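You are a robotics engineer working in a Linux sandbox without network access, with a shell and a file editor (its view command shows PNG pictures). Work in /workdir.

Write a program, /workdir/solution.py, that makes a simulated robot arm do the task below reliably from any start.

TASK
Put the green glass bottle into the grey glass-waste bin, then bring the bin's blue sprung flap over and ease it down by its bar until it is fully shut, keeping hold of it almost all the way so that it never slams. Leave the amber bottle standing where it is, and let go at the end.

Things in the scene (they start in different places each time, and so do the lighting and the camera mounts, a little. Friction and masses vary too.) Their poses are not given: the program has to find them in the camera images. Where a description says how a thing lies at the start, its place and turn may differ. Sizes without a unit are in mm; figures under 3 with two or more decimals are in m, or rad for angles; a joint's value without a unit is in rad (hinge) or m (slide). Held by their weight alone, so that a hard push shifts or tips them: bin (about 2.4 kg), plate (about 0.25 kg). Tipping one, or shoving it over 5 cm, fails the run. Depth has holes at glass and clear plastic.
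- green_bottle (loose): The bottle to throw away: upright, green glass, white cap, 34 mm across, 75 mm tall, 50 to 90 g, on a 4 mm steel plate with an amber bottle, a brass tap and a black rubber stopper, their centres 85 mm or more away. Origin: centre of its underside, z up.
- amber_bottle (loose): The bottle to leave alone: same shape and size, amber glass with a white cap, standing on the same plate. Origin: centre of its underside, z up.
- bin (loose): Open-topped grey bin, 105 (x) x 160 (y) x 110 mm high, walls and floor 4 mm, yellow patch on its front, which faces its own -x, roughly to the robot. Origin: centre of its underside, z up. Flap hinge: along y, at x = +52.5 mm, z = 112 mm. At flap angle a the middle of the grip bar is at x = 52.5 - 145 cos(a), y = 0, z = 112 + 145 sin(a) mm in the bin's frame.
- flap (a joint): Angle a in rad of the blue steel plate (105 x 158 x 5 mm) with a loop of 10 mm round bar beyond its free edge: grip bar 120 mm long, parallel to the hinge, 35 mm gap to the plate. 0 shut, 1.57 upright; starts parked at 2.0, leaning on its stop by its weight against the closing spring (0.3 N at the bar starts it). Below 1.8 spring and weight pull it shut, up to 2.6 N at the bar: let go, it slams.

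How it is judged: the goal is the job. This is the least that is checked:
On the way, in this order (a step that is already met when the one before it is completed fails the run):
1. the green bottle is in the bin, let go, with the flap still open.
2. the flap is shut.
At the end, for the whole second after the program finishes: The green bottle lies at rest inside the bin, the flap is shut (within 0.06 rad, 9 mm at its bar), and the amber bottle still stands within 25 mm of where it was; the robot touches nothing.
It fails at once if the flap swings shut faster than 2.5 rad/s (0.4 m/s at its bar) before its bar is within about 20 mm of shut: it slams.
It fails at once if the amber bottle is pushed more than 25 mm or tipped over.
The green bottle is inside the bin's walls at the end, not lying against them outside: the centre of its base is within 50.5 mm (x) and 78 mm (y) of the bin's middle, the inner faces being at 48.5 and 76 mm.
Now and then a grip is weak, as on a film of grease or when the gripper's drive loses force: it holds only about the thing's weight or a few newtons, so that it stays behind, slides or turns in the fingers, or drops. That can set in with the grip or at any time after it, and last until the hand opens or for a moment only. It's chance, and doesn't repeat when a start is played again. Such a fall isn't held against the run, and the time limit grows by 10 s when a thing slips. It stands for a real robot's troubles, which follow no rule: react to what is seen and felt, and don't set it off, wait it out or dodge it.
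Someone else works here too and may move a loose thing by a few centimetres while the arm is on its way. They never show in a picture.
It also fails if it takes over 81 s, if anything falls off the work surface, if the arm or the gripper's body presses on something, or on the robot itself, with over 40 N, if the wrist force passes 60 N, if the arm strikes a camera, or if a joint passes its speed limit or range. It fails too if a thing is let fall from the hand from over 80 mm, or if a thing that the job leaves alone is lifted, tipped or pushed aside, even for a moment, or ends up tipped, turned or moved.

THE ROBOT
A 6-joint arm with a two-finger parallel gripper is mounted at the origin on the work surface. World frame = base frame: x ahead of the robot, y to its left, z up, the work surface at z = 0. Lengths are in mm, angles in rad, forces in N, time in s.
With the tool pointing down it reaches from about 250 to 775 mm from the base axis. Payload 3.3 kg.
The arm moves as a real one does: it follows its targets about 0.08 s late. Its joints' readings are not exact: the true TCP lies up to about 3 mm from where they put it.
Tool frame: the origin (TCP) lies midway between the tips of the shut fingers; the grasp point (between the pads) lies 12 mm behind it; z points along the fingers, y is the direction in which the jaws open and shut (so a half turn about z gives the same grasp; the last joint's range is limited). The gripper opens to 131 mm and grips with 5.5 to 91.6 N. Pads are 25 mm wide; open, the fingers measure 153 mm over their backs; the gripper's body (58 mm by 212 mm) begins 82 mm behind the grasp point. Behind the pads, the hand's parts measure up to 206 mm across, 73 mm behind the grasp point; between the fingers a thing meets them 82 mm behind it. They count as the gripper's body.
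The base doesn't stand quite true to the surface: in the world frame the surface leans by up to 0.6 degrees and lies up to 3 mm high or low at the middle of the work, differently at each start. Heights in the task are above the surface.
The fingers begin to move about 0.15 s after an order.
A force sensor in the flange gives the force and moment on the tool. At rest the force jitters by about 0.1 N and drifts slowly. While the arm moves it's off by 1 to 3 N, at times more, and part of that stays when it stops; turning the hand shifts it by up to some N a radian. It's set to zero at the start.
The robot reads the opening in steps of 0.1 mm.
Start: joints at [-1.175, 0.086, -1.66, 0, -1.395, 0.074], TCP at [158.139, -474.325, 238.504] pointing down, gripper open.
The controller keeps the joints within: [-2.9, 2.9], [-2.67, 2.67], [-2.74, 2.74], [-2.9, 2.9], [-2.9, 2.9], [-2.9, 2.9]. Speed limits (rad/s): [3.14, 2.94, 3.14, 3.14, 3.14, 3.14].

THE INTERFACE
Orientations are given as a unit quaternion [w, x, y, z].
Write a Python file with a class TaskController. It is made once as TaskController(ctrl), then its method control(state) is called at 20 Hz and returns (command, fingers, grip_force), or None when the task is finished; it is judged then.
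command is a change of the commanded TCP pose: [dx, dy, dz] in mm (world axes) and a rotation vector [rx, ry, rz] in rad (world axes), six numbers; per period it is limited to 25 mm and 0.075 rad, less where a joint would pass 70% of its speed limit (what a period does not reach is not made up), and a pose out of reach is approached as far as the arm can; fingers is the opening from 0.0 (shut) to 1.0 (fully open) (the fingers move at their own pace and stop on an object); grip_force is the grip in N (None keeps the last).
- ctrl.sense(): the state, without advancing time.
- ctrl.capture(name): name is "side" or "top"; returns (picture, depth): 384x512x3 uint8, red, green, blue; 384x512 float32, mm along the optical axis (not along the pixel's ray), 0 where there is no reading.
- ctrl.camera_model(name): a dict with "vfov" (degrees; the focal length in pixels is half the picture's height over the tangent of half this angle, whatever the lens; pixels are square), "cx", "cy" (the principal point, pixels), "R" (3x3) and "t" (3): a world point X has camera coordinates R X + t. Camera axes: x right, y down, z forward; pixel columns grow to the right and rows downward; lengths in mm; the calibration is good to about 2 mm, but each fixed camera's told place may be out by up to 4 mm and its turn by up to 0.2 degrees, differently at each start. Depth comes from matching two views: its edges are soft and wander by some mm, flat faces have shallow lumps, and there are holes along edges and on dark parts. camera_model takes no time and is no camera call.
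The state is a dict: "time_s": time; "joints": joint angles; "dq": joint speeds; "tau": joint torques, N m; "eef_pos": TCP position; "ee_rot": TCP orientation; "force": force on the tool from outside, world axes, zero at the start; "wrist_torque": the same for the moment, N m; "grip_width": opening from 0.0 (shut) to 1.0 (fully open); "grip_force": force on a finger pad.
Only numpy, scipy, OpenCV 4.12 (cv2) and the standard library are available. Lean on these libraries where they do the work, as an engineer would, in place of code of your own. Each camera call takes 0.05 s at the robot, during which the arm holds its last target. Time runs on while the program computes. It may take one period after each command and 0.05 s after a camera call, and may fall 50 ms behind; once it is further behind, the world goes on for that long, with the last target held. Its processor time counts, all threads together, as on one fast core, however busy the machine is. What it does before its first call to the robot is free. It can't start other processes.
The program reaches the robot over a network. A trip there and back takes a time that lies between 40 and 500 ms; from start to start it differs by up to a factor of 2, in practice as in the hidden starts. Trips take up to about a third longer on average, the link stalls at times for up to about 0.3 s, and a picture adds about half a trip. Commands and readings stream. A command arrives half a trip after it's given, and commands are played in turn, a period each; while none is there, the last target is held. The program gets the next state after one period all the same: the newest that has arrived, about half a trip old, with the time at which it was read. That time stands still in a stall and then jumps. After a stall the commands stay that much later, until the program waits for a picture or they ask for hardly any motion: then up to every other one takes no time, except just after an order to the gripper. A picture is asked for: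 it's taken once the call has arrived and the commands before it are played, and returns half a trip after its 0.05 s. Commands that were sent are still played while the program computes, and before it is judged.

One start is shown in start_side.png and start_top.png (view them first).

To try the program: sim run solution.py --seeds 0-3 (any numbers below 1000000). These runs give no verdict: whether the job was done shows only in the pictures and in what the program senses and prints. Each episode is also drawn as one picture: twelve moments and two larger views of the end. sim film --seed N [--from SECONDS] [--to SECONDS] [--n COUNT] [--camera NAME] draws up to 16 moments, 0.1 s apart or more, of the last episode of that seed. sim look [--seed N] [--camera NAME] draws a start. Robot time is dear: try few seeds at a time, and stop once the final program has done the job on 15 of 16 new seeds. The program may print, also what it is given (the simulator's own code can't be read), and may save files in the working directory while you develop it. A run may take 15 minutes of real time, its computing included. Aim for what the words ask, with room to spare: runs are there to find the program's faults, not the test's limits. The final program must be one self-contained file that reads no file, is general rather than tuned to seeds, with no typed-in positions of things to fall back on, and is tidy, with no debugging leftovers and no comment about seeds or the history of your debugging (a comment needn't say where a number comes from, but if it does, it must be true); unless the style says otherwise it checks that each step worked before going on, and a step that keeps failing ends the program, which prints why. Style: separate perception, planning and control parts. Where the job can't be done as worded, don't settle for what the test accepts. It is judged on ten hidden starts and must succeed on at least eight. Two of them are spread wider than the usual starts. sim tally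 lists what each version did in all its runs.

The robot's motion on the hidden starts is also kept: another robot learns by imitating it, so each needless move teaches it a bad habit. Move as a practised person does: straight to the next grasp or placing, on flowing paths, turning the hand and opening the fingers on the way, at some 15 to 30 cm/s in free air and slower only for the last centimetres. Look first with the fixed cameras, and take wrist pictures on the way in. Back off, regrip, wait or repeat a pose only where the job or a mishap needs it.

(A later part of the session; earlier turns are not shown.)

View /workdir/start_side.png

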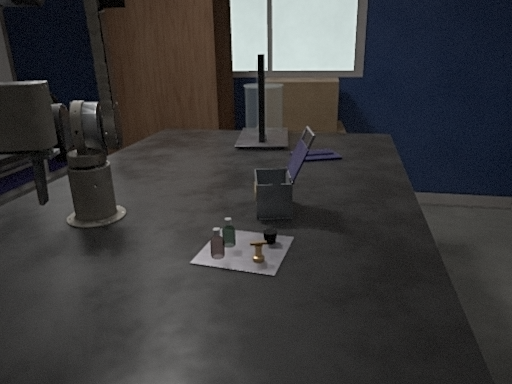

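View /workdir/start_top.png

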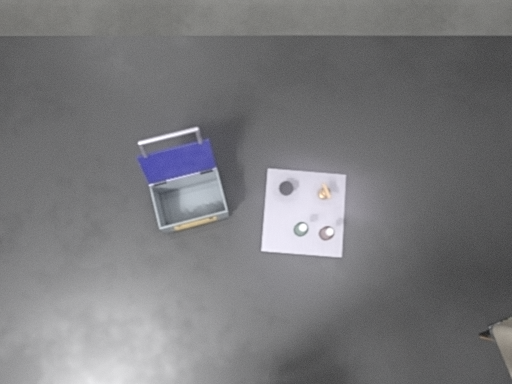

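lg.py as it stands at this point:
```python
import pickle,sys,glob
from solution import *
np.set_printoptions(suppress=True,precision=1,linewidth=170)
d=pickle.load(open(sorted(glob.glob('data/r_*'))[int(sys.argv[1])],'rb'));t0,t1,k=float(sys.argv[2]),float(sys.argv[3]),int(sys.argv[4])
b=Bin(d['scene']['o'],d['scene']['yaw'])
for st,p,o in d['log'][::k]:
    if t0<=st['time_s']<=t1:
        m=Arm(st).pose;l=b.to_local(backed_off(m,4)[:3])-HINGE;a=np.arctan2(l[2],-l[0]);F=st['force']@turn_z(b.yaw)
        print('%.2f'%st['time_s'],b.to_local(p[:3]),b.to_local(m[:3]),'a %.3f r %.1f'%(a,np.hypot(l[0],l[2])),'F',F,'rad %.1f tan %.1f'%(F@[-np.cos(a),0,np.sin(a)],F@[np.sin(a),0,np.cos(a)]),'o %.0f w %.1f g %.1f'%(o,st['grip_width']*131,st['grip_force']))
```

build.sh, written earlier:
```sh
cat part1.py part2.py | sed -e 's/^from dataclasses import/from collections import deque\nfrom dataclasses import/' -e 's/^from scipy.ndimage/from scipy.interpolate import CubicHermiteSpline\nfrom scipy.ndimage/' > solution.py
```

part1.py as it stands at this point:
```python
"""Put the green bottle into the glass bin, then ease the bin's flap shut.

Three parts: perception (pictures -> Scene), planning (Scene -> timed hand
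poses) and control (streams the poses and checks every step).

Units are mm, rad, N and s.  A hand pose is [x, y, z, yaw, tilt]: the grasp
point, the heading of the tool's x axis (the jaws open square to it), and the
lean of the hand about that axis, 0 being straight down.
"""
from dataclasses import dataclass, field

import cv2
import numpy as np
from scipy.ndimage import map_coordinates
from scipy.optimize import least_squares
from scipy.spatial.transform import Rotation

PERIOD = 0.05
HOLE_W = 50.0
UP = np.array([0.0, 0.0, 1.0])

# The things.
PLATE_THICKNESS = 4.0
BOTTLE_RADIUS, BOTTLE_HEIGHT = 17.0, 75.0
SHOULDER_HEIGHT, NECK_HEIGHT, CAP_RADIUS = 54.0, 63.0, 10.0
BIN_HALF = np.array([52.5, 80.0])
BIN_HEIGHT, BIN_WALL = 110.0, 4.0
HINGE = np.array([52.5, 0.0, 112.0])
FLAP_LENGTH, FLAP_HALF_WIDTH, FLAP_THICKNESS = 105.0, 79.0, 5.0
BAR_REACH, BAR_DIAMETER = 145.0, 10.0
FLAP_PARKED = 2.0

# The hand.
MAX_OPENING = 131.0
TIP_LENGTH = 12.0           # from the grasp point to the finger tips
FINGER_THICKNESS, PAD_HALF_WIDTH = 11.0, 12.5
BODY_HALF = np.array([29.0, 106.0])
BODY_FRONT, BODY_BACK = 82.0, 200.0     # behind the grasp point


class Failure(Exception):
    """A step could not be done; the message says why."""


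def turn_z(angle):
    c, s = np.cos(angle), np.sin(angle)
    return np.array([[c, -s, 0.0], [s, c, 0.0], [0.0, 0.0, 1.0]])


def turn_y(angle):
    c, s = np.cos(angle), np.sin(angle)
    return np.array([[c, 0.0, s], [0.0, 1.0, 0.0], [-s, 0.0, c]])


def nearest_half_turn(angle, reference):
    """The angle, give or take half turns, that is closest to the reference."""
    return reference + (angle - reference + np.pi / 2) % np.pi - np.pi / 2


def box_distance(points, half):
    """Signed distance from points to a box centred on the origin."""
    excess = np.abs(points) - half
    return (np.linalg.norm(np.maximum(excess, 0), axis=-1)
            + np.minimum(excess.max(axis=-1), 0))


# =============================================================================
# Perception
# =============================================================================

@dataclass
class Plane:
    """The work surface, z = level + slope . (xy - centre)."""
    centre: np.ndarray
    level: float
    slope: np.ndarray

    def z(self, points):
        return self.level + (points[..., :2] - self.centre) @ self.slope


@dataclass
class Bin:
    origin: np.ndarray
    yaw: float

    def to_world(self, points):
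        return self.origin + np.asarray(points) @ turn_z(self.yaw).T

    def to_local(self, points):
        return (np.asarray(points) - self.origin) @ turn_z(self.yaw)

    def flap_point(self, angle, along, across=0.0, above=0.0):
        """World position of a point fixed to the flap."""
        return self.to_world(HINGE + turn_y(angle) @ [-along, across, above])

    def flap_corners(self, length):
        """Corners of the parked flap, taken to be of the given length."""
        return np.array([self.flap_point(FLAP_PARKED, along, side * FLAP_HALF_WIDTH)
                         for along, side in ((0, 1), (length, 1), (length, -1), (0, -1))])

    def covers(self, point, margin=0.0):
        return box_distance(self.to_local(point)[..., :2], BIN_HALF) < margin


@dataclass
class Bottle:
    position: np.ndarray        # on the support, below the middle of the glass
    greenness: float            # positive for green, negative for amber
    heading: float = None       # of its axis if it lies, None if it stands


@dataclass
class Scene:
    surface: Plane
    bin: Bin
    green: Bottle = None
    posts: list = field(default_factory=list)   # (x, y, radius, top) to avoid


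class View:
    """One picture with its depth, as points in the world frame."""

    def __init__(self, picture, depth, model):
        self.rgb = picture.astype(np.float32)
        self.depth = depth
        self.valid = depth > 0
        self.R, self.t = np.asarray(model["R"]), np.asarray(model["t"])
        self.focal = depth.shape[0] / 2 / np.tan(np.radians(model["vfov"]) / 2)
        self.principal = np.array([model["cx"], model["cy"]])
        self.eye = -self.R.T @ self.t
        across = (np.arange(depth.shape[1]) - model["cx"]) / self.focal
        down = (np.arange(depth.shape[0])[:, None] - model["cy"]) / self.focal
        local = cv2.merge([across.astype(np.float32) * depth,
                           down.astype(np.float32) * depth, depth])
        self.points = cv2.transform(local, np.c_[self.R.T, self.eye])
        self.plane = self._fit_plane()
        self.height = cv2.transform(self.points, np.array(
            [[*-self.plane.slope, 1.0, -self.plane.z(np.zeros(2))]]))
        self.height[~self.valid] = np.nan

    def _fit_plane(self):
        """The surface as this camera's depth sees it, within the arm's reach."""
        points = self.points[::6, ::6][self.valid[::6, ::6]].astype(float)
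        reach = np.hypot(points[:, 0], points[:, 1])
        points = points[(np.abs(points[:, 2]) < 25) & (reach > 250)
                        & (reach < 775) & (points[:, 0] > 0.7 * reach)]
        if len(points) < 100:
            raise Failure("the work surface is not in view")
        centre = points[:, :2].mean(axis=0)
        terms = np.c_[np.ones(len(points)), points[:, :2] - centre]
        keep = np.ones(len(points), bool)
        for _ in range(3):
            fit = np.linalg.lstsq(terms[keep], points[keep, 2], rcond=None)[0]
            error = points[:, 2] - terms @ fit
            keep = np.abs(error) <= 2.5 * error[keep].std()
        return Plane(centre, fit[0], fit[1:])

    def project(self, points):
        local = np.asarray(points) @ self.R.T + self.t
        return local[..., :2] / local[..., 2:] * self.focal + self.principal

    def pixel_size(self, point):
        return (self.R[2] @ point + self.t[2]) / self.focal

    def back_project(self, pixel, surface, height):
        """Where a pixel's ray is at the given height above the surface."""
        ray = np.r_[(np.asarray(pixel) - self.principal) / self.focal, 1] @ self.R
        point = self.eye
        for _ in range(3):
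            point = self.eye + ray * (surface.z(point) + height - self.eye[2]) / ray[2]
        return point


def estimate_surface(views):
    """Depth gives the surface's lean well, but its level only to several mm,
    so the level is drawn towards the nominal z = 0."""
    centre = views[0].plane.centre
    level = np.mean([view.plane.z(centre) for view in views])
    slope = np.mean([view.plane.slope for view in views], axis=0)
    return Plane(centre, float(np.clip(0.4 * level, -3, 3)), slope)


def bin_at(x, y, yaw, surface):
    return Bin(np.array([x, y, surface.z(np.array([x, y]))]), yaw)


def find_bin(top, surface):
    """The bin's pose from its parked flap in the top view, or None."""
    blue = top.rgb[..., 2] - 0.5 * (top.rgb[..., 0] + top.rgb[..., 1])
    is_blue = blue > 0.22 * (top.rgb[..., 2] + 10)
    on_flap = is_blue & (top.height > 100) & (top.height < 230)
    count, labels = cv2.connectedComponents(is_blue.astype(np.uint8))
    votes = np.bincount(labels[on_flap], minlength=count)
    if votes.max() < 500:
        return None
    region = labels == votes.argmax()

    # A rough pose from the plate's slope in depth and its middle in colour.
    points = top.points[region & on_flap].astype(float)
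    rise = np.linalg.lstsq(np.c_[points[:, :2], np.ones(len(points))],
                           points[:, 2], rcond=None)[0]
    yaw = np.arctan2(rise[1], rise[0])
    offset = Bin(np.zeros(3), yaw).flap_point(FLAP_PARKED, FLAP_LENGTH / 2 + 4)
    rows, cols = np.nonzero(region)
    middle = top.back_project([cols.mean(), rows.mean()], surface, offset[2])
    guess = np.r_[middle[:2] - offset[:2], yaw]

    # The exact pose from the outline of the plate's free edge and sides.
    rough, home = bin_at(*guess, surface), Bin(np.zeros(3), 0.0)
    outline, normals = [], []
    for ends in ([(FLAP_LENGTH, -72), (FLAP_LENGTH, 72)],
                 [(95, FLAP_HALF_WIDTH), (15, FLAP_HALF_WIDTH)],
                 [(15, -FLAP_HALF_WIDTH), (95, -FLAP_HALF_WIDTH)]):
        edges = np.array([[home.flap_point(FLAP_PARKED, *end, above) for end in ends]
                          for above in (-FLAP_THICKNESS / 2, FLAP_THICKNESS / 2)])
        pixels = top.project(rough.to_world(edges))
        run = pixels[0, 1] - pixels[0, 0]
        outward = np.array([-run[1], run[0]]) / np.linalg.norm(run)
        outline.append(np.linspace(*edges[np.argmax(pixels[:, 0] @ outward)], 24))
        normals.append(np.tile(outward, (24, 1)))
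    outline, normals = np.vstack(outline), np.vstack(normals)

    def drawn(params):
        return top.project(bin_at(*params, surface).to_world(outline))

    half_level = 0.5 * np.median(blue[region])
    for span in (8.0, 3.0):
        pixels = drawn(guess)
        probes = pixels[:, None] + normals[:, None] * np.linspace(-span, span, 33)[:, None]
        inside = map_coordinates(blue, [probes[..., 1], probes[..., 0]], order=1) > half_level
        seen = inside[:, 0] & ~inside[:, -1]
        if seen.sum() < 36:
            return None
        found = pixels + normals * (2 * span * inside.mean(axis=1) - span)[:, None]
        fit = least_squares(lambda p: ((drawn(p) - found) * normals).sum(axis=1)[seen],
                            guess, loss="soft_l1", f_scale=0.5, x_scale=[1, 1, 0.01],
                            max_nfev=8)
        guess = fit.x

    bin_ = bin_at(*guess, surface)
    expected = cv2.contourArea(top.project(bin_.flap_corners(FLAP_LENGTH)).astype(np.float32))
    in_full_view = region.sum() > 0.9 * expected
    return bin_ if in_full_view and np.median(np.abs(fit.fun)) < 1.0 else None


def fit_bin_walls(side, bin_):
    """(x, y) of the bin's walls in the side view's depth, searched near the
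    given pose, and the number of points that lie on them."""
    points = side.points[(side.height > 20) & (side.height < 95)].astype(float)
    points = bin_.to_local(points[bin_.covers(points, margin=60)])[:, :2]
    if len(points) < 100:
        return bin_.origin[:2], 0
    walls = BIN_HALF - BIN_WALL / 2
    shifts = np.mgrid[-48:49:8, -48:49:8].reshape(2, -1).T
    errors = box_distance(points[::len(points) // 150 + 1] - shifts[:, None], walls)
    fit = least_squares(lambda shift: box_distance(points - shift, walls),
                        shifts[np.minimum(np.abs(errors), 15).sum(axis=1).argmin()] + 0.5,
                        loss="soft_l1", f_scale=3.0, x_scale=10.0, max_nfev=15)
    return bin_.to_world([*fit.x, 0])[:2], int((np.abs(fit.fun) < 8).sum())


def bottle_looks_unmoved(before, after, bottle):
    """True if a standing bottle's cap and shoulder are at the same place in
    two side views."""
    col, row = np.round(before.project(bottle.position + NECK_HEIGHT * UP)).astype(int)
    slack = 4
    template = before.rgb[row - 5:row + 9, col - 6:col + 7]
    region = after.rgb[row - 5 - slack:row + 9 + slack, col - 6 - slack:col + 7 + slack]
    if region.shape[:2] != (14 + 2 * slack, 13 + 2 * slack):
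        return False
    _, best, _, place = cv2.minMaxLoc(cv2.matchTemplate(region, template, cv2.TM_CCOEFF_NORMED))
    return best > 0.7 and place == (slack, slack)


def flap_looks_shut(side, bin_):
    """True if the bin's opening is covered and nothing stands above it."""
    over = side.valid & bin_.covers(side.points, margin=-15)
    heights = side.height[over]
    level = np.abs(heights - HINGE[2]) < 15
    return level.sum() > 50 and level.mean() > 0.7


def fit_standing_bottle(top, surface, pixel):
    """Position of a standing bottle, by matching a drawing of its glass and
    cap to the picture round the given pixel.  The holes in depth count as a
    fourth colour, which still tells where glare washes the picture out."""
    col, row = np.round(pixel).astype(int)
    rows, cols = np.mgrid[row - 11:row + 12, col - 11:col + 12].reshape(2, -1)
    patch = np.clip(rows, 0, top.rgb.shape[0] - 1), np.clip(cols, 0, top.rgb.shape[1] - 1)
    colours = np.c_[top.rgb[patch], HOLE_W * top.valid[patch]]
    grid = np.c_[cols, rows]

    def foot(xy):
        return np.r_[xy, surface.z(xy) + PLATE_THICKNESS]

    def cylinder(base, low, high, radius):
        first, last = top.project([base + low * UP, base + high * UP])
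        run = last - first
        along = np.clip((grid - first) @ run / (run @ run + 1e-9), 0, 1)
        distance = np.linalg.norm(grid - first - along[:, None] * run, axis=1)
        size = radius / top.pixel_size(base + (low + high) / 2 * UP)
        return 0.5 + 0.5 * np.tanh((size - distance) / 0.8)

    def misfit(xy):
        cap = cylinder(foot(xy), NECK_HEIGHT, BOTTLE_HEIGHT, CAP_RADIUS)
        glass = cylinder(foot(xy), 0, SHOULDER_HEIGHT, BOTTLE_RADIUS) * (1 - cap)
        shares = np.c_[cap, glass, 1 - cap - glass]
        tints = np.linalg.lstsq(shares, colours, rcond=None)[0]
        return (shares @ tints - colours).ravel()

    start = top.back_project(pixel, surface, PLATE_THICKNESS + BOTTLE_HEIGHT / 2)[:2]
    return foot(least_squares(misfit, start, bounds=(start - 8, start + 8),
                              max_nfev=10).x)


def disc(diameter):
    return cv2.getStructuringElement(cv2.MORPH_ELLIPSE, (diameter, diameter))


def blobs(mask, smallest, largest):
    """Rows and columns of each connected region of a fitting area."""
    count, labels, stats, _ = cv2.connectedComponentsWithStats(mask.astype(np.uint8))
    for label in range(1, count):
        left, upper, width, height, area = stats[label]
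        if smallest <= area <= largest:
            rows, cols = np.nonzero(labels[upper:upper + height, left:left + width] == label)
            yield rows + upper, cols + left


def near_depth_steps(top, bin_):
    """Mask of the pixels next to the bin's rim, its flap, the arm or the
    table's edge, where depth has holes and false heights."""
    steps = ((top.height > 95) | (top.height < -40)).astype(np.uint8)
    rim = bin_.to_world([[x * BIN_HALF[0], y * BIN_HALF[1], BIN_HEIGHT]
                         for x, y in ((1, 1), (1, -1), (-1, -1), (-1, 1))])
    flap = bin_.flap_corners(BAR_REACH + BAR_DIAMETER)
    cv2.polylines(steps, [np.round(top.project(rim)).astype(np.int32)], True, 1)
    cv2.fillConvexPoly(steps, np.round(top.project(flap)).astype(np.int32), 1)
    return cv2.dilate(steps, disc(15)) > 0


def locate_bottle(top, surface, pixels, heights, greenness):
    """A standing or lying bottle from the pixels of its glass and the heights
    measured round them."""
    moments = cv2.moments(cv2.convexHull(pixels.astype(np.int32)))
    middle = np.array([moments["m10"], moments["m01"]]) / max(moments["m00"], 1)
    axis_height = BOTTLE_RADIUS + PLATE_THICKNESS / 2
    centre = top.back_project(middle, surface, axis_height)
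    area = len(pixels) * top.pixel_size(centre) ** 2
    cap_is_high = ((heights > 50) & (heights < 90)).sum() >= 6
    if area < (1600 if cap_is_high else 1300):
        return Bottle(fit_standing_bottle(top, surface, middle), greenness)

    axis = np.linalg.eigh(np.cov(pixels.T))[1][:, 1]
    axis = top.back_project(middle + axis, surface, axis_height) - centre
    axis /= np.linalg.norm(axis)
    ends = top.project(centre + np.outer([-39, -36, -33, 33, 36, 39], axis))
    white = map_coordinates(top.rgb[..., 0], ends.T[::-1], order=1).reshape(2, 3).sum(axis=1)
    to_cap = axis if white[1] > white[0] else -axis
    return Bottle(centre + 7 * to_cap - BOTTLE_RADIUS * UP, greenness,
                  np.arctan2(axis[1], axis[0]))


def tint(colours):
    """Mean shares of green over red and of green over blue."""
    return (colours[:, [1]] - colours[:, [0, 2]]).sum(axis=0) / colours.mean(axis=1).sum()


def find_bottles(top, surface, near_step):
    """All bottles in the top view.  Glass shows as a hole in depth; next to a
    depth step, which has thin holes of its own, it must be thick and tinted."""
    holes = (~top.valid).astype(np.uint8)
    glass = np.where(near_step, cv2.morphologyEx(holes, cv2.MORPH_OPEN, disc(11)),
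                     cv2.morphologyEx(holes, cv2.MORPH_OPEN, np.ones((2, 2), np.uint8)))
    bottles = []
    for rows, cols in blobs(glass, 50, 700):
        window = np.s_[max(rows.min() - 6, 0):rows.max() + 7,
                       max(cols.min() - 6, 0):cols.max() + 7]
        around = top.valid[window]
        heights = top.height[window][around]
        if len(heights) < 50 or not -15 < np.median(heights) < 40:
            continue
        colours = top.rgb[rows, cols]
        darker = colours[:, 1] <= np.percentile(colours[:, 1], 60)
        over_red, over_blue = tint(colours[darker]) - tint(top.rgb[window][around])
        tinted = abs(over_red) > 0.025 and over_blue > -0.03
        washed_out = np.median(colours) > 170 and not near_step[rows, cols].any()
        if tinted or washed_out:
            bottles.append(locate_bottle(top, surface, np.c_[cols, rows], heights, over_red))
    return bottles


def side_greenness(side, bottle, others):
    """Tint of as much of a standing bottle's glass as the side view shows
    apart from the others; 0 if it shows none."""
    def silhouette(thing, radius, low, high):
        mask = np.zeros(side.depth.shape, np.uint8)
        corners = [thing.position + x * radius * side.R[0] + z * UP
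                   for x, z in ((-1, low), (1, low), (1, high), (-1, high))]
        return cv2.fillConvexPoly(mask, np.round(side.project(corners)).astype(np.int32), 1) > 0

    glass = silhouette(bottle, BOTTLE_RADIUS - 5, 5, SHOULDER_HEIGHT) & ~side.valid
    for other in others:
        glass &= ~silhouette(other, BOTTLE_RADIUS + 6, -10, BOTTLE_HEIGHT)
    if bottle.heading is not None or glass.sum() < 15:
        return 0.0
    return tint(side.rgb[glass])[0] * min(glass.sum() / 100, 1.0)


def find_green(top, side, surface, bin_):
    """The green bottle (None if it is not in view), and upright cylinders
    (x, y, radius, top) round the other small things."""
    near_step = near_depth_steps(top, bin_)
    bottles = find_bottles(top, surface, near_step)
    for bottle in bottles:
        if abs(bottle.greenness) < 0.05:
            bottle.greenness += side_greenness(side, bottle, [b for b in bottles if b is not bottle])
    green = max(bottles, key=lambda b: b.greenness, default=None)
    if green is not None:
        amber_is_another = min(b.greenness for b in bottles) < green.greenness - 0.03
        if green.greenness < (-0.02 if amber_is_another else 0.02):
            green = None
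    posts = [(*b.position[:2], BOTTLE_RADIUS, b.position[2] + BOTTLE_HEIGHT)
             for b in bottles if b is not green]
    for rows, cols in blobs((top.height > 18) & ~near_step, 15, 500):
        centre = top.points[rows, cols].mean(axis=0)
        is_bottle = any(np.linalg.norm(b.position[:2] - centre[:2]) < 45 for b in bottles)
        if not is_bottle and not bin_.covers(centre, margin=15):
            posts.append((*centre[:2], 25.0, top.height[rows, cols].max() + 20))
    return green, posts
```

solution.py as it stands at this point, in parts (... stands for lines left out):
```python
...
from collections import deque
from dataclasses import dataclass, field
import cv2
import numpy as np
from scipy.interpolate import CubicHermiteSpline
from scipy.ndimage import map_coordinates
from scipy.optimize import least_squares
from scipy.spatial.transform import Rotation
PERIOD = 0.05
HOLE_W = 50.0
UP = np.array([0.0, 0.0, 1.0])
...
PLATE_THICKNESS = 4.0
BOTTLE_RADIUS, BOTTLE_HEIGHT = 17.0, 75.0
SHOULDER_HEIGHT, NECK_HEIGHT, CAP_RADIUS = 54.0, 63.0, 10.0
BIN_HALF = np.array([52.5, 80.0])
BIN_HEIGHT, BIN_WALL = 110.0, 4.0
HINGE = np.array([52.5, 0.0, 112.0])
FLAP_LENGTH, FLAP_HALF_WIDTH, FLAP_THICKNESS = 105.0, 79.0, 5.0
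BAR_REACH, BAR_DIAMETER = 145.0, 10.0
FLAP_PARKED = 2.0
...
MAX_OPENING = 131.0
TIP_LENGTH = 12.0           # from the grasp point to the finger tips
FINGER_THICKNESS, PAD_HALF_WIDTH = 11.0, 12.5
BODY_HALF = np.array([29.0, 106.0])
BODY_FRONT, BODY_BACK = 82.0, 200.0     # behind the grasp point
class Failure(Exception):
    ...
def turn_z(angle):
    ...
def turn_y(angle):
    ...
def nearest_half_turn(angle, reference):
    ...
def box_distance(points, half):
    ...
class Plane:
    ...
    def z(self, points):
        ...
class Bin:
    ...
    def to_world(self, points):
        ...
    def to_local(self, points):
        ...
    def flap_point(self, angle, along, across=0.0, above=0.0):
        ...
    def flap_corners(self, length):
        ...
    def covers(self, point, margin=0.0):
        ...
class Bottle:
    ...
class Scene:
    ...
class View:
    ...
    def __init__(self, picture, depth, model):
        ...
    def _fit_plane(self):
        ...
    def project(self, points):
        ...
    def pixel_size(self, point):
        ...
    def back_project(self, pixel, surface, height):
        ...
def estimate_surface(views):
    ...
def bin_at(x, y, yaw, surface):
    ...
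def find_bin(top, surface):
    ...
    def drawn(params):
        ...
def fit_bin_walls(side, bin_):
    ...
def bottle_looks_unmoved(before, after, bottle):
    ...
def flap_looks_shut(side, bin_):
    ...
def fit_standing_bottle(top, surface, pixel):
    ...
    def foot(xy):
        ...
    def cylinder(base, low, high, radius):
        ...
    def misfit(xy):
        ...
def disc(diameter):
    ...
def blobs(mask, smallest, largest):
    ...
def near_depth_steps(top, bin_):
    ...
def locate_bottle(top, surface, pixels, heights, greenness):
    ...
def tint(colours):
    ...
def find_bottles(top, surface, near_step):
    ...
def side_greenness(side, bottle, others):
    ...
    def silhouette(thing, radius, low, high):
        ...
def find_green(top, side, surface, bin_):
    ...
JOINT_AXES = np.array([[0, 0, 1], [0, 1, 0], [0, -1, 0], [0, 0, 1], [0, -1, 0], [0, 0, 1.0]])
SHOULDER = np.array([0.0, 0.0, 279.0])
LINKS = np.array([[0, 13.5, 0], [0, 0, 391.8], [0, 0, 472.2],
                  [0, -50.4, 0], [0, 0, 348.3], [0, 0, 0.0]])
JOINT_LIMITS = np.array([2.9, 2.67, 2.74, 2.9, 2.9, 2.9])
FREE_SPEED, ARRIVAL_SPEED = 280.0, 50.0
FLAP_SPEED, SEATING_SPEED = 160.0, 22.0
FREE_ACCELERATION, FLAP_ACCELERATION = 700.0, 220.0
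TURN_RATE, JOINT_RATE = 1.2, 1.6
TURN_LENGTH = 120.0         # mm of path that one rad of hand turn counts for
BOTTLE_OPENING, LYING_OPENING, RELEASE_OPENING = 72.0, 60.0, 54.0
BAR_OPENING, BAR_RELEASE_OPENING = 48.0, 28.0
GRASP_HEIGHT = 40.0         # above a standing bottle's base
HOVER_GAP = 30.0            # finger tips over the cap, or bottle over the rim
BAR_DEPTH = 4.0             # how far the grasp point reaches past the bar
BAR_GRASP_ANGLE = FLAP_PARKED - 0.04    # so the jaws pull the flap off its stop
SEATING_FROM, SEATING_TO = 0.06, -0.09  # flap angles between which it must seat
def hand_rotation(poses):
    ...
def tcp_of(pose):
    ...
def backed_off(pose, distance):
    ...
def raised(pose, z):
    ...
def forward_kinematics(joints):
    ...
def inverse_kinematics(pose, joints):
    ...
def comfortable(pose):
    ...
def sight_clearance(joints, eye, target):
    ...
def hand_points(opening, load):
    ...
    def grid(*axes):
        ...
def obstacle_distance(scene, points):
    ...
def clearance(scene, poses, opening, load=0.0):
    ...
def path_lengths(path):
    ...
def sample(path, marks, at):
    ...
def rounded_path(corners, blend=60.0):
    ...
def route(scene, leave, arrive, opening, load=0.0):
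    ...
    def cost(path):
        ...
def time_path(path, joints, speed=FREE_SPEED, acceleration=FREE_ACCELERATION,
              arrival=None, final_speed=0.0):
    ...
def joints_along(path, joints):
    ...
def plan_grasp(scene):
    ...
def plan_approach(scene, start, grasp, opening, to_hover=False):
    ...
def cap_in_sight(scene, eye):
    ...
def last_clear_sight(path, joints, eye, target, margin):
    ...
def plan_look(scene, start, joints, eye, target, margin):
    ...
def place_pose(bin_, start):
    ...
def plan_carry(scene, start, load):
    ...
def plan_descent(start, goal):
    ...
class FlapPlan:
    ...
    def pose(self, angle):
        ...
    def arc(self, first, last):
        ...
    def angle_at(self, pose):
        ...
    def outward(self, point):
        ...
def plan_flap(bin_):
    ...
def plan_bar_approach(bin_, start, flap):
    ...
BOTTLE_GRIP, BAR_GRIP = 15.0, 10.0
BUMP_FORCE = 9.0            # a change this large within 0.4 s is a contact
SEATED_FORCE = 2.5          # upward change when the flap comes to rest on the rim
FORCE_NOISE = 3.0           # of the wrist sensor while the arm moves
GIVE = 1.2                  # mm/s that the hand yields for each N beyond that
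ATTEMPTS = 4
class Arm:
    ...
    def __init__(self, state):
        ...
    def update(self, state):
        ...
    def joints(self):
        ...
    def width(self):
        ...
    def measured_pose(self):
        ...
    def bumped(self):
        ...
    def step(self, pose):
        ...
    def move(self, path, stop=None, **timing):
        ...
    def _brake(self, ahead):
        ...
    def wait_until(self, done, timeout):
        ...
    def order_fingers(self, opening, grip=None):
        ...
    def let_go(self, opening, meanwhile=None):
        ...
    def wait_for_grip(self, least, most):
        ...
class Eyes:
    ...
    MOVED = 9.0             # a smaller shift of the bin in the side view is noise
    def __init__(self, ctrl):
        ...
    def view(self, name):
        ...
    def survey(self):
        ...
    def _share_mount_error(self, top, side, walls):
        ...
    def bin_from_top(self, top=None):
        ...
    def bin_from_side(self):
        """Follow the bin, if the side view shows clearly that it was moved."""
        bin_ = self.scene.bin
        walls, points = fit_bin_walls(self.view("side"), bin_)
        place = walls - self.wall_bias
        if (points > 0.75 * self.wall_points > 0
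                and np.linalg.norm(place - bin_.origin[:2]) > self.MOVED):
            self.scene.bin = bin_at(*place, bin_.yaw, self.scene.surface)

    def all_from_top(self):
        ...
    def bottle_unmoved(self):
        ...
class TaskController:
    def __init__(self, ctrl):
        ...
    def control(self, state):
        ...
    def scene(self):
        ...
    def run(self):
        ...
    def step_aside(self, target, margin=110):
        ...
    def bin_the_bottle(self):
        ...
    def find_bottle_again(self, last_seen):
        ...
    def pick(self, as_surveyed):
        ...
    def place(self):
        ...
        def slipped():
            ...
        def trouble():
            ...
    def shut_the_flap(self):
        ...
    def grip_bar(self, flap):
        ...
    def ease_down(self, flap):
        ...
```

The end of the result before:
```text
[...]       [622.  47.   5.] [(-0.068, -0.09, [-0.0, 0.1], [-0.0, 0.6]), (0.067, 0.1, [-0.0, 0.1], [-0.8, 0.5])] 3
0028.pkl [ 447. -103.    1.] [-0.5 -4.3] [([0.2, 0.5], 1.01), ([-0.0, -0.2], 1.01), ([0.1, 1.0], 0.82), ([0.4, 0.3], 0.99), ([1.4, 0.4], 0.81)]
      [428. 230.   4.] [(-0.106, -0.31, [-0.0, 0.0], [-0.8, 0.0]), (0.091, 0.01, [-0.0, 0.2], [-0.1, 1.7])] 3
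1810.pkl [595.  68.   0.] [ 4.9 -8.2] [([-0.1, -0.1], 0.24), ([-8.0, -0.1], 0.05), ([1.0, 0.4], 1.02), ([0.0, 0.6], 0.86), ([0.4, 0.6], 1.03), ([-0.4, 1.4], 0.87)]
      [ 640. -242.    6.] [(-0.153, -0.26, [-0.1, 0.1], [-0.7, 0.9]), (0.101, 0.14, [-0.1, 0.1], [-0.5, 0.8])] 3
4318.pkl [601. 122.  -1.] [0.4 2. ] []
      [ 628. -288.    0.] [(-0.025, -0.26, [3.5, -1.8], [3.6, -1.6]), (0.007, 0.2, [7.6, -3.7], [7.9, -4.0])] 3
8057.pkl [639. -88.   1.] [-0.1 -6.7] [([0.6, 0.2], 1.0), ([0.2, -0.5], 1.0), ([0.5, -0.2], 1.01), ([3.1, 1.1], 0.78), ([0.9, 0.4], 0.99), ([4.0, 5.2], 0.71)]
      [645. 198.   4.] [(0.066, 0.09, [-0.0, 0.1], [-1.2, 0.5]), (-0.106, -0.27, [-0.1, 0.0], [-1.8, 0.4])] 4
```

```bash
cd /workdir; python3 - <<'E'
s=open('part1.py').read()
s=s.replace("HOLE_W * top","50.0 * top").replace("\nHOLE_W = 50.0","")
s=s.replace('''        washed_out = np.median(colours) > 170 and not near_step[rows, cols].any()
        if tinted or washed_out:''','''        is_dark = np.median(colours) < 0.6 * np.median(top.rgb[window][around])
        if tinted or not (is_dark or near_step[rows, cols].any()):''')
s=s.replace('''Glass shows as a hole in depth; next to a
    depth step, which has thin holes of its own, it must be thick and tinted."""''','''Glass shows as a hole in depth.  Dark parts
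    and depth steps have holes too, so there it must also be tinted."""''')
open('part1.py','w').write(s)
s=open('part2.py').read()
s=s.replace("points > 0.75 * self.wall_points","points > 0.55 * self.wall_points")
open('part2.py','w').write(s)
E
sh build.sh
cat > inj.py <<'E'

_Dev=TaskController
class TaskController(_Dev):
    fired=None
    def control(s,st):
        r=super().control(st)
        if r is None: return r
        a=s.arm
        if s.fired is None and a.opening==0 and 30<a.width<36 and s.scene.green is not None:
            d=np.linalg.norm((a.pose[:3]-s.scene.green.position)[:2]); 
            if COND: s.fired=st['time_s']; print('INJECT',s.fired,a.pose)
        if s.fired is not None and st['time_s']<s.fired+0.12: r=(r[0],0.36,r[2])
        return r
E
(cat dev.py; sed 's/COND/d>100/' inj.py) > drop1.py; sim run drop1.py --seeds 15,4,12 | sed 's/array//g'
```

```text
seed 15: ran (24.76 s)
  peaks (forces smoothed over 0.04 s; joint_speed as a share of its limit): {'wrist_N': 14.33, 'joint_speed': 0.41}
  printed:
    t=0.00 ['top', 'side'] hand [ 158.1 -474.1  250.1] bin [601.2 121.9  -0.6] -0.247 green (([ 628.4, -288.4,    0.3]), None) w 131.0
    t=2.83 ['side'] hand [ 628.4 -288.4  117.3] bin [601.2 121.9  -0.6] -0.247 green (([ 628.4, -288.4,    0.3]), None) w 72.0
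    t=3.95 ['top'] hand [ 628.4 -288.4   40.3] bin [601.4 122.5  -0.6] -0.255 green (([ 628.4, -288.4,    0.3]), None) w 72.0
    INJECT 5.425 [ 598.5 -187.9  179.4   -0.2    0. ]
    The bottle slipped; looking for it.
    t=8.47 ['top'] hand [509.3 232.8 289.4] bin [601.4 121.4  -0.6] -0.247 green (([572.2,   7.4,   0.4]), np.float64(1.597055820084384)) w 54.0
    t=9.45 ['top'] hand [501.7 178.7 258.3] bin [601.4 121.6  -0.6] -0.249 green (([572.3,   6.6,   0.4]), np.float64(1.6204271766846325)) w 60.0
    t=11.68 ['top'] hand [572.3   6.6  24.4] bin [605.3 119.   -0.6] -0.122 green (([572.3,   6.6,   0.4]), np.float64(1.6204271766846325)) w 60.0
    t=14.00 ['side'] hand [605.3 119.  163.4] bin [605.3 119.   -0.6] -0.122 green (([572.3,   6.6,   0.4]), np.float64(1.6204271766846325)) w 34.1
    t=15.32 ['side'] hand [605.3 119.   45.4] bin [605.3 119.   -0.6] -0.122 green (([572.3,   6.6,   0.4]), np.float64(1.6204271766846325)) w 34.1
    t=18.24 ['side'] hand [712.  106.  241.5] bin [605.3 119.   -0.6] -0.122 green (([572.3,   6.6,   0.4]), np.float64(1.6204271766846325)) w 47.9
    Done: the green bottle is in the bin and the flap is shut.
    t=23.12 ['side'] hand [492.6 132.8 136.9] bin [605.3 119.   -0.6] -0.122 green (([572.3,   6.6,   0.4]), np.float64(1.6204271766846325)) w 28.1
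seed 4: ran (14.32 s)
  peaks (forces smoothed over 0.04 s; joint_speed as a share of its limit): {'wrist_N': 31.46, 'joint_speed': 0.23}
  printed:
    t=0.00 ['top', 'side'] hand [ 158.1 -474.1  250.1] bin [501.4  89.6   1.6] -0.212 green (([ 543.1, -228. ,    5.8]), None) w 131.0
    t=2.54 ['side'] hand [ 543.1 -228.   122.8] bin [501.4  89.6   1.6] -0.212 green (([ 543.1, -228. ,    5.8]), None) w 72.0
    t=3.62 ['top'] hand [ 543.1 -228.    45.8] bin [500.4  87.8   1.6] -0.200 green (([ 543.1, -228. ,    5.8]), None) w 72.0
    INJECT 5.0917 [ 499.6 -126.9  181.6   -0.8    0. ]
    The bottle slipped; looking for it.
    t=7.94 ['top'] hand [426.2 246.  291.6] bin [501.   88.7   1.6] -0.209 green (([453.7, -25.7,   4.2]), np.float64(2.0467471310846705)) w 54.0
    t=9.17 ['top'] hand [399.5 105.3 224.1] bin [501.5  85.4   1.6] -0.185 green (([453.3, -25.2,   4.2]), np.float64(1.9891722904054234)) w 60.0
    t=11.09 ['top'] hand [453.3 -25.2  28.2] bin [502.6  93.7   1.6] -0.240 green (([453.3, -25.2,   4.2]), np.float64(1.9891722904054234)) w 60.0
    The bottle met something on its way; lifting it clear.
    t=11.62 ['side'] hand [456.6 -25.9  33.3] bin [502.6  93.7   1.6] -0.240 green (([453.3, -25.2,   4.2]), np.float64(1.9891722904054234)) w 33.1
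    The bottle met something on its way; lifting it clear.
    t=11.98 ['side'] hand [456.3 -25.9  33.2] bin [502.6  93.7   1.6] -0.240 green (([453.3, -25.2,   4.2]), np.float64(1.9891722904054234)) w 33.2
    The bottle met something on its way; lifting it clear.
    t=12.36 ['side'] hand [455.9 -25.7  35.6] bin [502.6  93.7   1.6] -0.240 green (([453.3, -25.2,   4.2]), np.float64(1.9891722904054234)) w 33.2
    The bottle met something on its way; lifting it clear.
    Giving up: the bottle does not go into the bin.
    t=12.73 ['side'] hand [456.1 -26.   36. ] bin [502.6  93.7   1.6] -0.240 green (([453.3, -25.2,   4.2]), np.float64(1.9891722904054234)) w 33.2
seed 12: ran (25.44 s)
  peaks (forces smoothed over 0.04 s; joint_speed as a share of its limit): {'wrist_N': 13.8, 'joint_speed': 0.51}
  printed:
    t=0.00 ['top', 'side'] hand [ 158.1 -474.1  250.1] bin [ 447.2 -102.8    1.5] -0.146 green (([428.2, 229.7,   4.2]), None) w 131.0
    t=2.62 ['top'] hand [331.4 -22.7 186.7] bin [ 447.3 -102.6    1.5] -0.150 green (([428.3, 229.7,   4.2]), None) w 72.0
    t=4.86 ['top'] hand [428.3 229.7  44.2] bin [ 447.1 -102.6    1.5] -0.149 green (([428.3, 229.7,   4.2]), None) w 72.0
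    INJECT 6.3417 [434.5 120.  181.5  -0.1   0. ]
    The bottle slipped; looking for it.
    t=9.19 ['top'] hand [ 374.3 -247.5  291.5] bin [ 447.2 -103.     1.5] -0.144 green (([491.3,  35.1,   3.3]), np.float64(1.7595323490583052)) w 54.0
    t=10.18 ['top'] hand [ 400.5 -184.2  282.2] bin [ 447.2 -103.     1.5] -0.144 green (([488.7,  34.3,   3.2]), np.float64(1.7536874898478063)) w 60.0
    t=12.46 ['top'] hand [488.7  34.3  27.2] bin [ 447.1 -102.5    1.5] -0.149 green (([488.7,  34.3,   3.2]), np.float64(1.7536874898478063)) w 60.0
    t=14.68 ['side'] hand [ 447.1 -102.5  165.5] bin [ 447.1 -102.5    1.5] -0.149 green (([488.7,  34.3,   3.2]), np.float64(1.7536874898478063)) w 33.3
    t=16.02 ['side'] hand [ 447.1 -102.5   47.5] bin [ 447.1 -102.5    1.5] -0.149 green (([488.7,  34.3,   3.2]), np.float64(1.7536874898478063)) w 33.3
    t=18.95 ['side'] hand [ 553.4 -118.4  243.6] bin [ 447.1 -102.5    1.5] -0.149 green (([488.7,  34.3,   3.2]), np.float64(1.7536874898478063)) w 47.9
    Done: the green bottle is in the bin and the flap is shut.
    t=23.78 ['side'] hand [340.  -86.5 142.6] bin [ 447.1 -102.5    1.5] -0.149 green (([488.7,  34.3,   3.2]), np.float64(1.7536874898478063)) w 27.9
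seed 4 drawn, picture: /workdir/pics/film_32_4.png
seed 12 drawn, picture: /workdir/pics/film_32_12.png
seed 15 drawn, picture: /workdir/pics/film_32_15.png
3 run
```

```bash
cd /workdir; cat > t5.py <<'E'
import pickle,glob,sys
from solution import *
np.set_printoptions(suppress=True,precision=2,linewidth=170)
class C:
    def __init__(s,d): s.d=d
    def camera_model(s,n): return s.d['models'][n]
    def capture(s,n): return [p for p in s.d['pics'] if p[0]==n][0][3]
rows=[]
for f in sorted(glob.glob('data/r_*'))[-int(sys.argv[1]):]:
    d=pickle.load(open(f,'rb'));e=Eyes(C(d));e.survey();sc=e.scene;row=[];print(f,sc.bin)
    for p in [p for p in d['pics'] if p[0]=='top'][-3:]:
        T=View(*p[3],e.models['top']);g,posts=find_green(T,e.first_side,sc.surface,sc.bin);print(p[1],g,find_bin(T,sc.surface))
        a=T.rgb[...,::-1].astype('u1');im=cv2.resize(a,None,fx=3,fy=3,interpolation=cv2.INTER_CUBIC)
        if g:
            h=g.heading or 0;ax=np.array([np.cos(h),np.sin(h),0]);ay=np.cross(UP,ax)
            for q in (T.project([g.position+17*UP+ax*i+ay*j for i in(-37,0,37) for j in (-17,0,17)])+.5)*3-.5: cv2.circle(im,tuple(np.round(q).astype(int).tolist()),1,(0,0,255),-1)
        u,v=(T.project(sc.bin.origin+[30,0,0])*3).astype(int);row.append(im[v-250:v+200,u-320:u+320])
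    rows.append(np.hstack(row))
cv2.imwrite('pics/z.png',np.vstack(rows))
E
python3 t5.py 3; for i in -1 -2 -3; do python3 lg.py $i 10.7 12.8 2 | grep -q "12.7" ; done; python3 - <<'E'
import pickle,glob
for i,f in enumerate(sorted(glob.glob('/workdir/data/r_*'))[-3:]): print(i-3,pickle.load(open(f,'rb'))['log'][-1][0]['time_s'])
E
sim film --seed 4 --from 10.3 --to 12.6 --n 12
```

View /workdir/pics/z.png

View /workdir/pics/film_32_4.png

```text
data/r_1799218739445.pkl Bin(origin=array([501.4 ,  89.58,   1.64]), yaw=np.float64(-0.21183815368445308))
7.9417 Bottle(position=array([453.74, -25.69,   4.17]), greenness=np.float32(0.24449854), heading=np.float64(2.0467471310846705)) Bin(origin=array([501.02,  88.67,   1.64]), yaw=np.float64(-0.20948870193430866))
9.1667 Bottle(position=array([453.17, -26.08,   4.18]), greenness=np.float32(0.2391463), heading=np.float64(2.0280954616115388)) Bin(origin=array([501.52,  85.42,   1.64]), yaw=np.float64(-0.1847947631614567))
11.0917 None Bin(origin=array([502.55,  93.67,   1.62]), yaw=np.float64(-0.23978755551914901))
data/r_1799218765026.pkl Bin(origin=array([ 447.16, -102.8 ,    1.47]), yaw=np.float64(-0.14630668411896455))
9.1917 Bottle(position=array([491.26,  35.11,   3.26]), greenness=np.float32(0.26804978), heading=np.float64(1.7595323490583052)) Bin(origin=array([ 447.16, -103.02,    1.47]), yaw=np.float64(-0.14397969398705157))
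10.175 Bottle(position=array([488.73,  34.32,   3.25]), greenness=np.float32(0.270092), heading=np.float64(1.7536874898478063)) None
12.4583 Bottle(position=array([945.5 , 319.04,   6.95]), greenness=np.float64(-0.00012289236765354898), heading=None) Bin(origin=array([ 447.07, -102.5 ,    1.46]), yaw=np.float64(-0.14864667504342077))
data/r_1799218782094.pkl Bin(origin=array([601.21, 121.88,  -0.61]), yaw=np.float64(-0.2470486221985738))
8.475 Bottle(position=array([572.35,   7.42,   0.42]), greenness=np.float32(0.15960842), heading=np.float64(1.6112408385722787)) Bin(origin=array([601.41, 121.37,  -0.61]), yaw=np.float64(-0.24733330296989223))
9.45 Bottle(position=array([572.43,   6.59,   0.41]), greenness=np.float32(0.15317562), heading=np.float64(1.6361666135668322)) Bin(origin=array([601.42, 121.55,  -0.61]), yaw=np.float64(-0.2486519356901024))
11.675 None Bin(origin=array([605.29, 119.02,  -0.62]), yaw=np.float64(-0.12173841999507923))
-3 12.7333
-2 23.7833
-1 23.1167
picture: /workdir/pics/part_1_4.png
```

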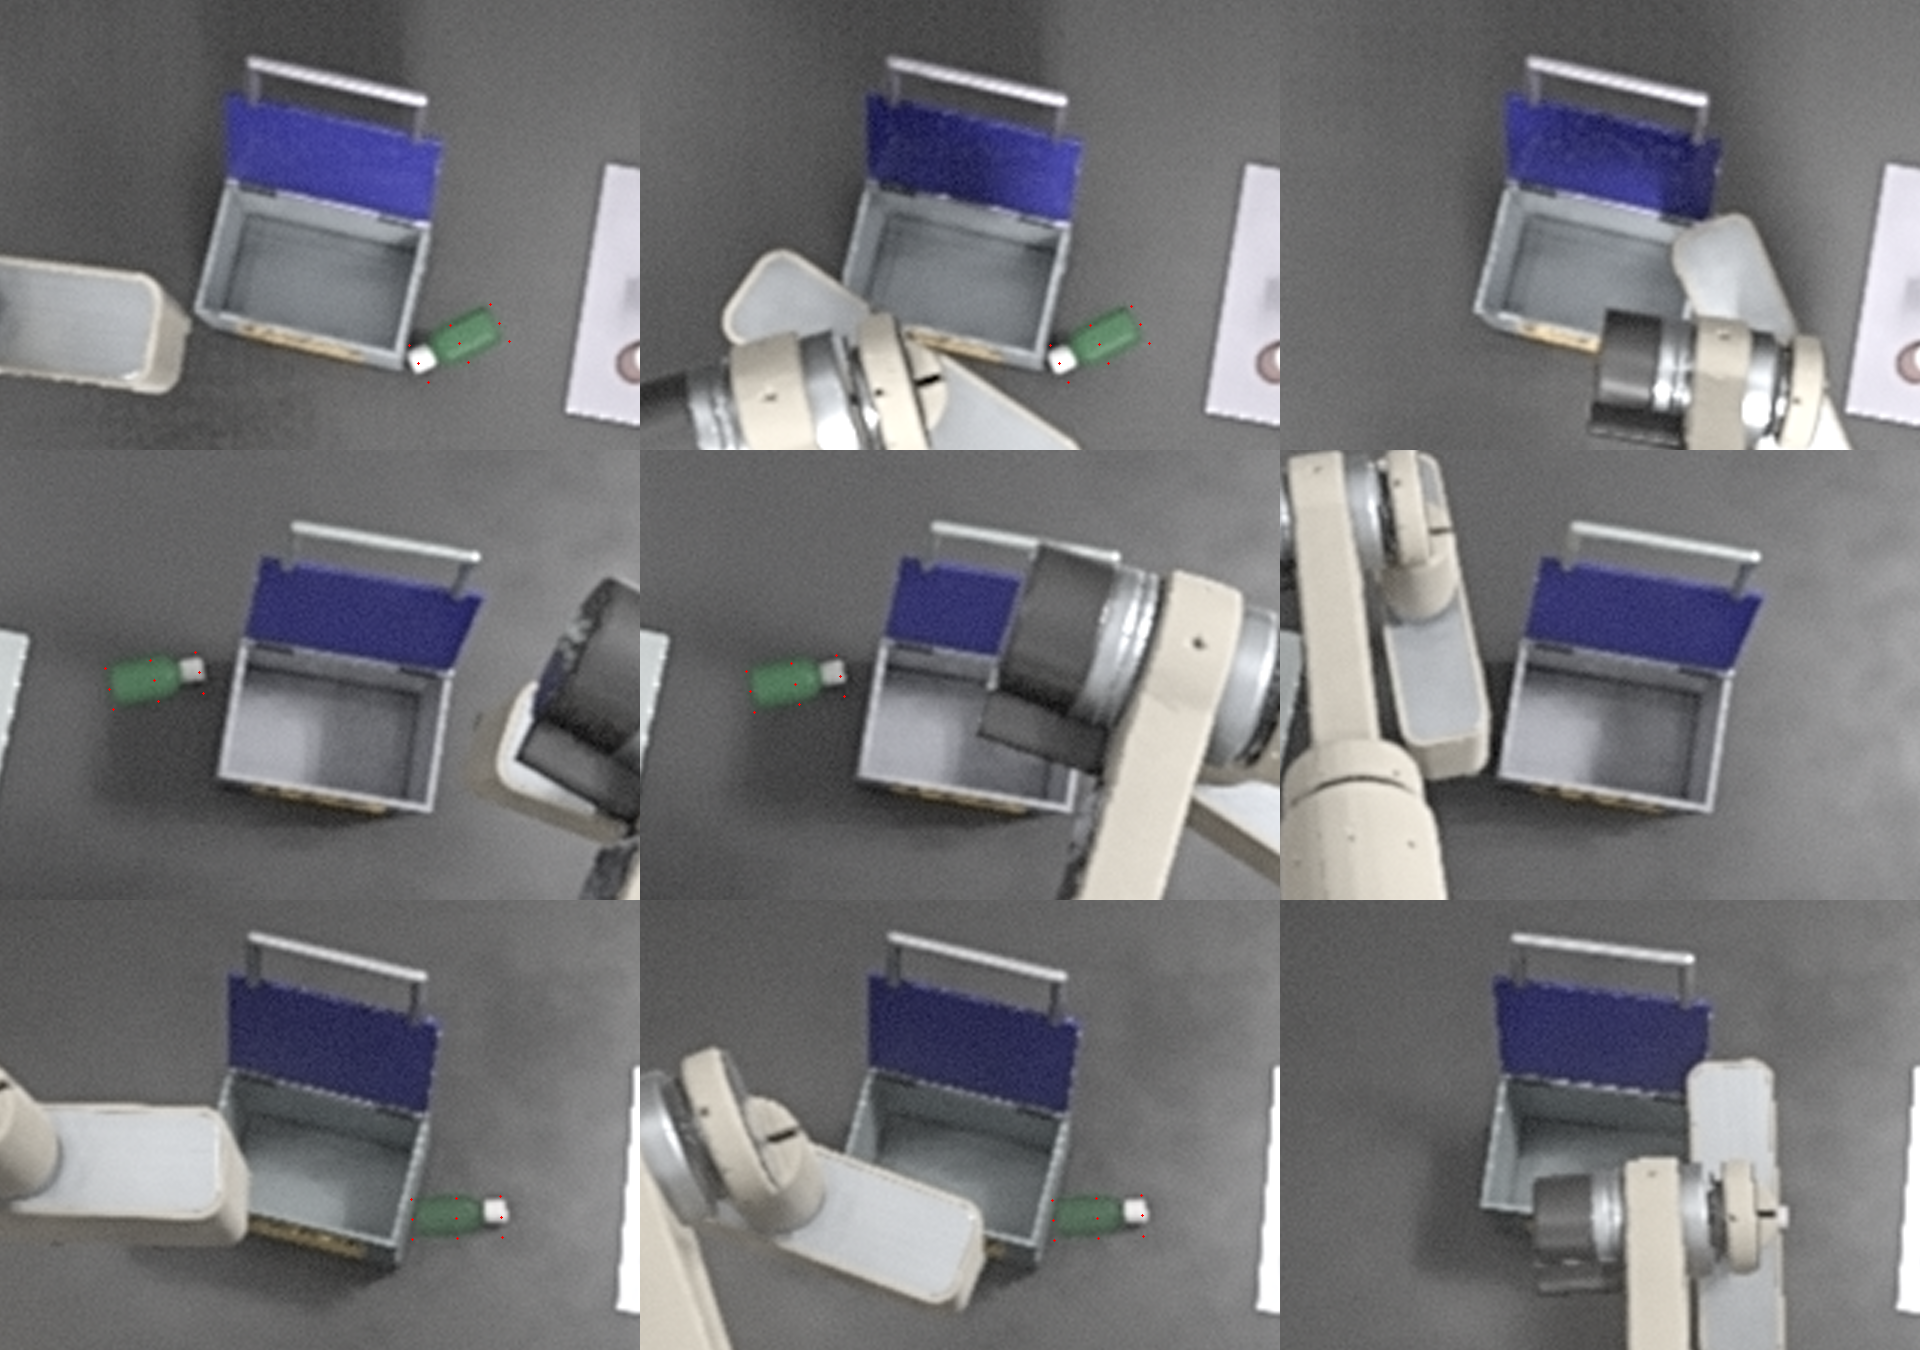

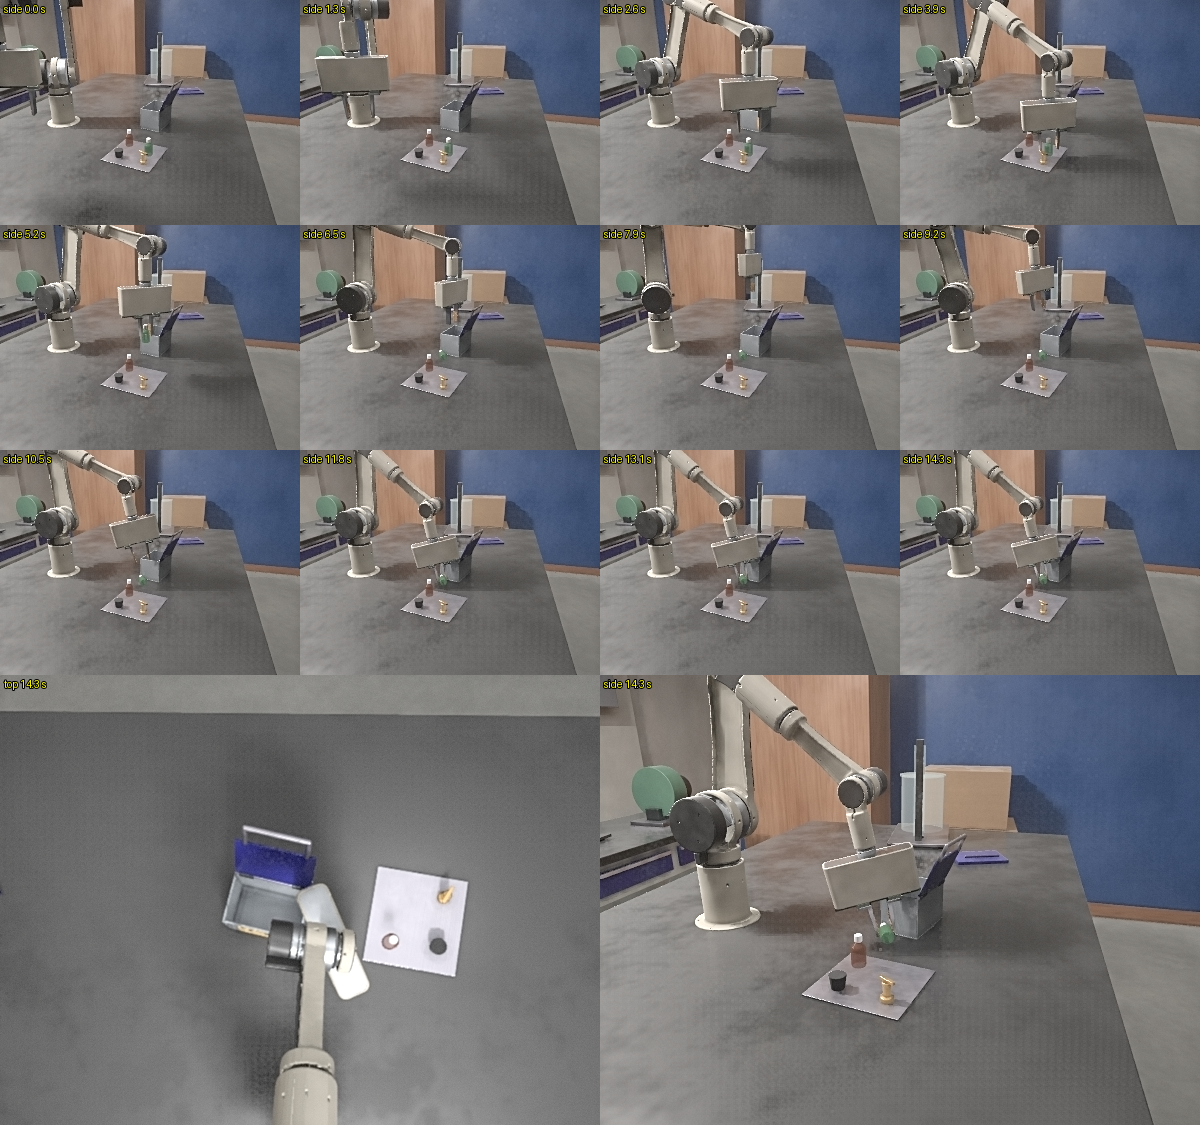

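```bash
cd /workdir; python3 lg.py -3 10.6 12.8 2 | cut -c1-48,65-; python3 lg.py -1 10.9 12.5 2| cut -c1-48,65-
```

```text
10.69 [ -19.6 -127.2   44. ] [ -18.1 -127.8   825.8 F [-0.1 -1.1 -1.1] rad 0.5 tan -1.0 o 60 w 60.0 g 0.0
10.79 [ -19.6 -127.2   35.3] [ -18.4 -127.8   644.0 F [ 0.6 -0.6 -1.6] rad 0.3 tan -1.7 o 60 w 60.0 g 0.0
10.89 [ -19.6 -127.2   28.9] [ -18.  -127.7   511.2 F [-0.5  0.  -0.4] rad 0.6 tan -0.0 o 60 w 60.0 g 0.0
10.99 [ -19.6 -127.2   26.6] [ -17.9 -127.7   417.6 F [ 0.3  1.  -0.7] rad 0.3 tan -0.7 o 60 w 60.0 g 0.0
11.09 [ -19.6 -127.2   26.6] [ -18.4 -127.8   3303.6 F [ 0.5  0.1 -0.2] rad -0.2 tan -0.5 o 0 w 60.0 g 0.0
11.42 [ -19.6 -127.2   26.6] [ -16.2 -127.    2805.4 F [ 6.5  6.2 18. ] rad -17.8 tan 7.0 o 0 w 43.9 g 7.6
11.52 [ -17.4 -127.1   30. ] [ -16.5 -127.1   2805.7 F [-2.7 -3.7 10.2] rad -5.9 tan 8.7 o 0 w 33.1 g 18.6
11.62 [ -16.3 -127.1   31.6] [ -16.5 -127.1   2805.7 F [-3.  -3.9 10.3] rad -5.8 tan 9.1 o 0 w 33.1 g 18.9
11.93 [ -16.5 -127.1   31.6] [ -17.2 -127.    3004.6 F [ 0.3 -0.1 -0.7] rad 0.3 tan -0.7 o 0 w 33.2 g 14.9
12.26 [ -16.8 -127.1   33.2] [ -16.9 -127.3   3103.9 F [ 0.3  0.7 -1.3] rad 0.7 tan -1.1 o 0 w 33.2 g 14.9
12.36 [ -16.9 -127.1   34.1] [ -16.8 -127.3   3103.8 F [ 0.5  0.1 -1.2] rad 0.5 tan -1.2 o 0 w 33.2 g 14.9
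12.68 [ -16.8 -127.3   34.4] [ -17.  -127.4   3401.9 F [ 0.5  0.1 -1.3] rad 0.7 tan -1.3 o 0 w 33.2 g 14.9
10.97 [ -19.1 -115.5   93.1] [-30.9 -91.2 165.7] F [-1.8  0.3  0.3] rad 1.7 tan -0.8 o 60 w 60.0 g 0.0
11.07 [ -19.1 -115.6   71.2] [ -22.4 -105.4  144.0 F [-0.4  0.1  1.6] rad 1.1 tan 1.2 o 60 w 60.0 g 0.0
11.18 [ -19.1 -115.6   55. ] [ -18.7 -113.2  117.6 F [ 0.2 -0.2  1.8] rad 0.1 tan 1.8 o 60 w 60.0 g 0.0
11.28 [ -19.1 -115.6   42.9] [ -18.4 -115.3   903.9 F [1.4 1.4 0.3] rad -1.4 tan 0.0 o 60 w 60.0 g 0.0
11.38 [ -19.1 -115.6   34. ] [ -19.  -115.4   682.3 F [ 0.6 -1.3 -0.6] rad -0.3 tan -0.8 o 60 w 60.0 g 0.0
11.47 [ -19.1 -115.6   27.5] [ -19.  -115.4   530.4 F [-3.  -0.7  2.7] rad 0.8 tan 3.9 o 60 w 60.0 g 0.0
11.57 [ -19.1 -115.6   25. ] [ -18.4 -115.8   427.0 F [-1.4 -0.1  3.4] rad -1.2 tan 3.5 o 60 w 60.0 g 0.0
11.68 [ -19.1 -115.6   25. ] [ -18.4 -116.    3303.1 F [-2.2 -1.5  2.3] rad -0.1 tan 3.2 o 0 w 60.0 g 0.0
12.05 [ -19.1 -115.6   25. ] [ -19.  -116.5   2509.8 F [-1.6 -1.2  1.5] rad -0.0 tan 2.2 o 0 w 40.3 g 0.0
12.15 [ -19.1 -115.6   28.5] [ -19.  -116.5   2509.7 F [-1.8 -2.   1. ] rad 0.4 tan 2.0 o 0 w 34.1 g 14.4
12.25 [ -19.1 -115.6   38.7] [ -19.  -116.6   2509.7 F [-1.8 -2.   0.9] rad 0.5 tan 2.0 o 0 w 34.1 g 14.4
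12.35 [ -19.1 -115.6   55.8] [ -19.  -116.6   2509.8 F [-1.6 -2.1  1.1] rad 0.3 tan 2.0 o 0 w 34.1 g 14.4
12.45 [ -19.1 -115.6   79.8] [ -20.2 -116.8   2709.2 F [ 0.4  0.9 -1.6] rad 0.9 tan -1.3 o 0 w 34.1 g 14.3
```

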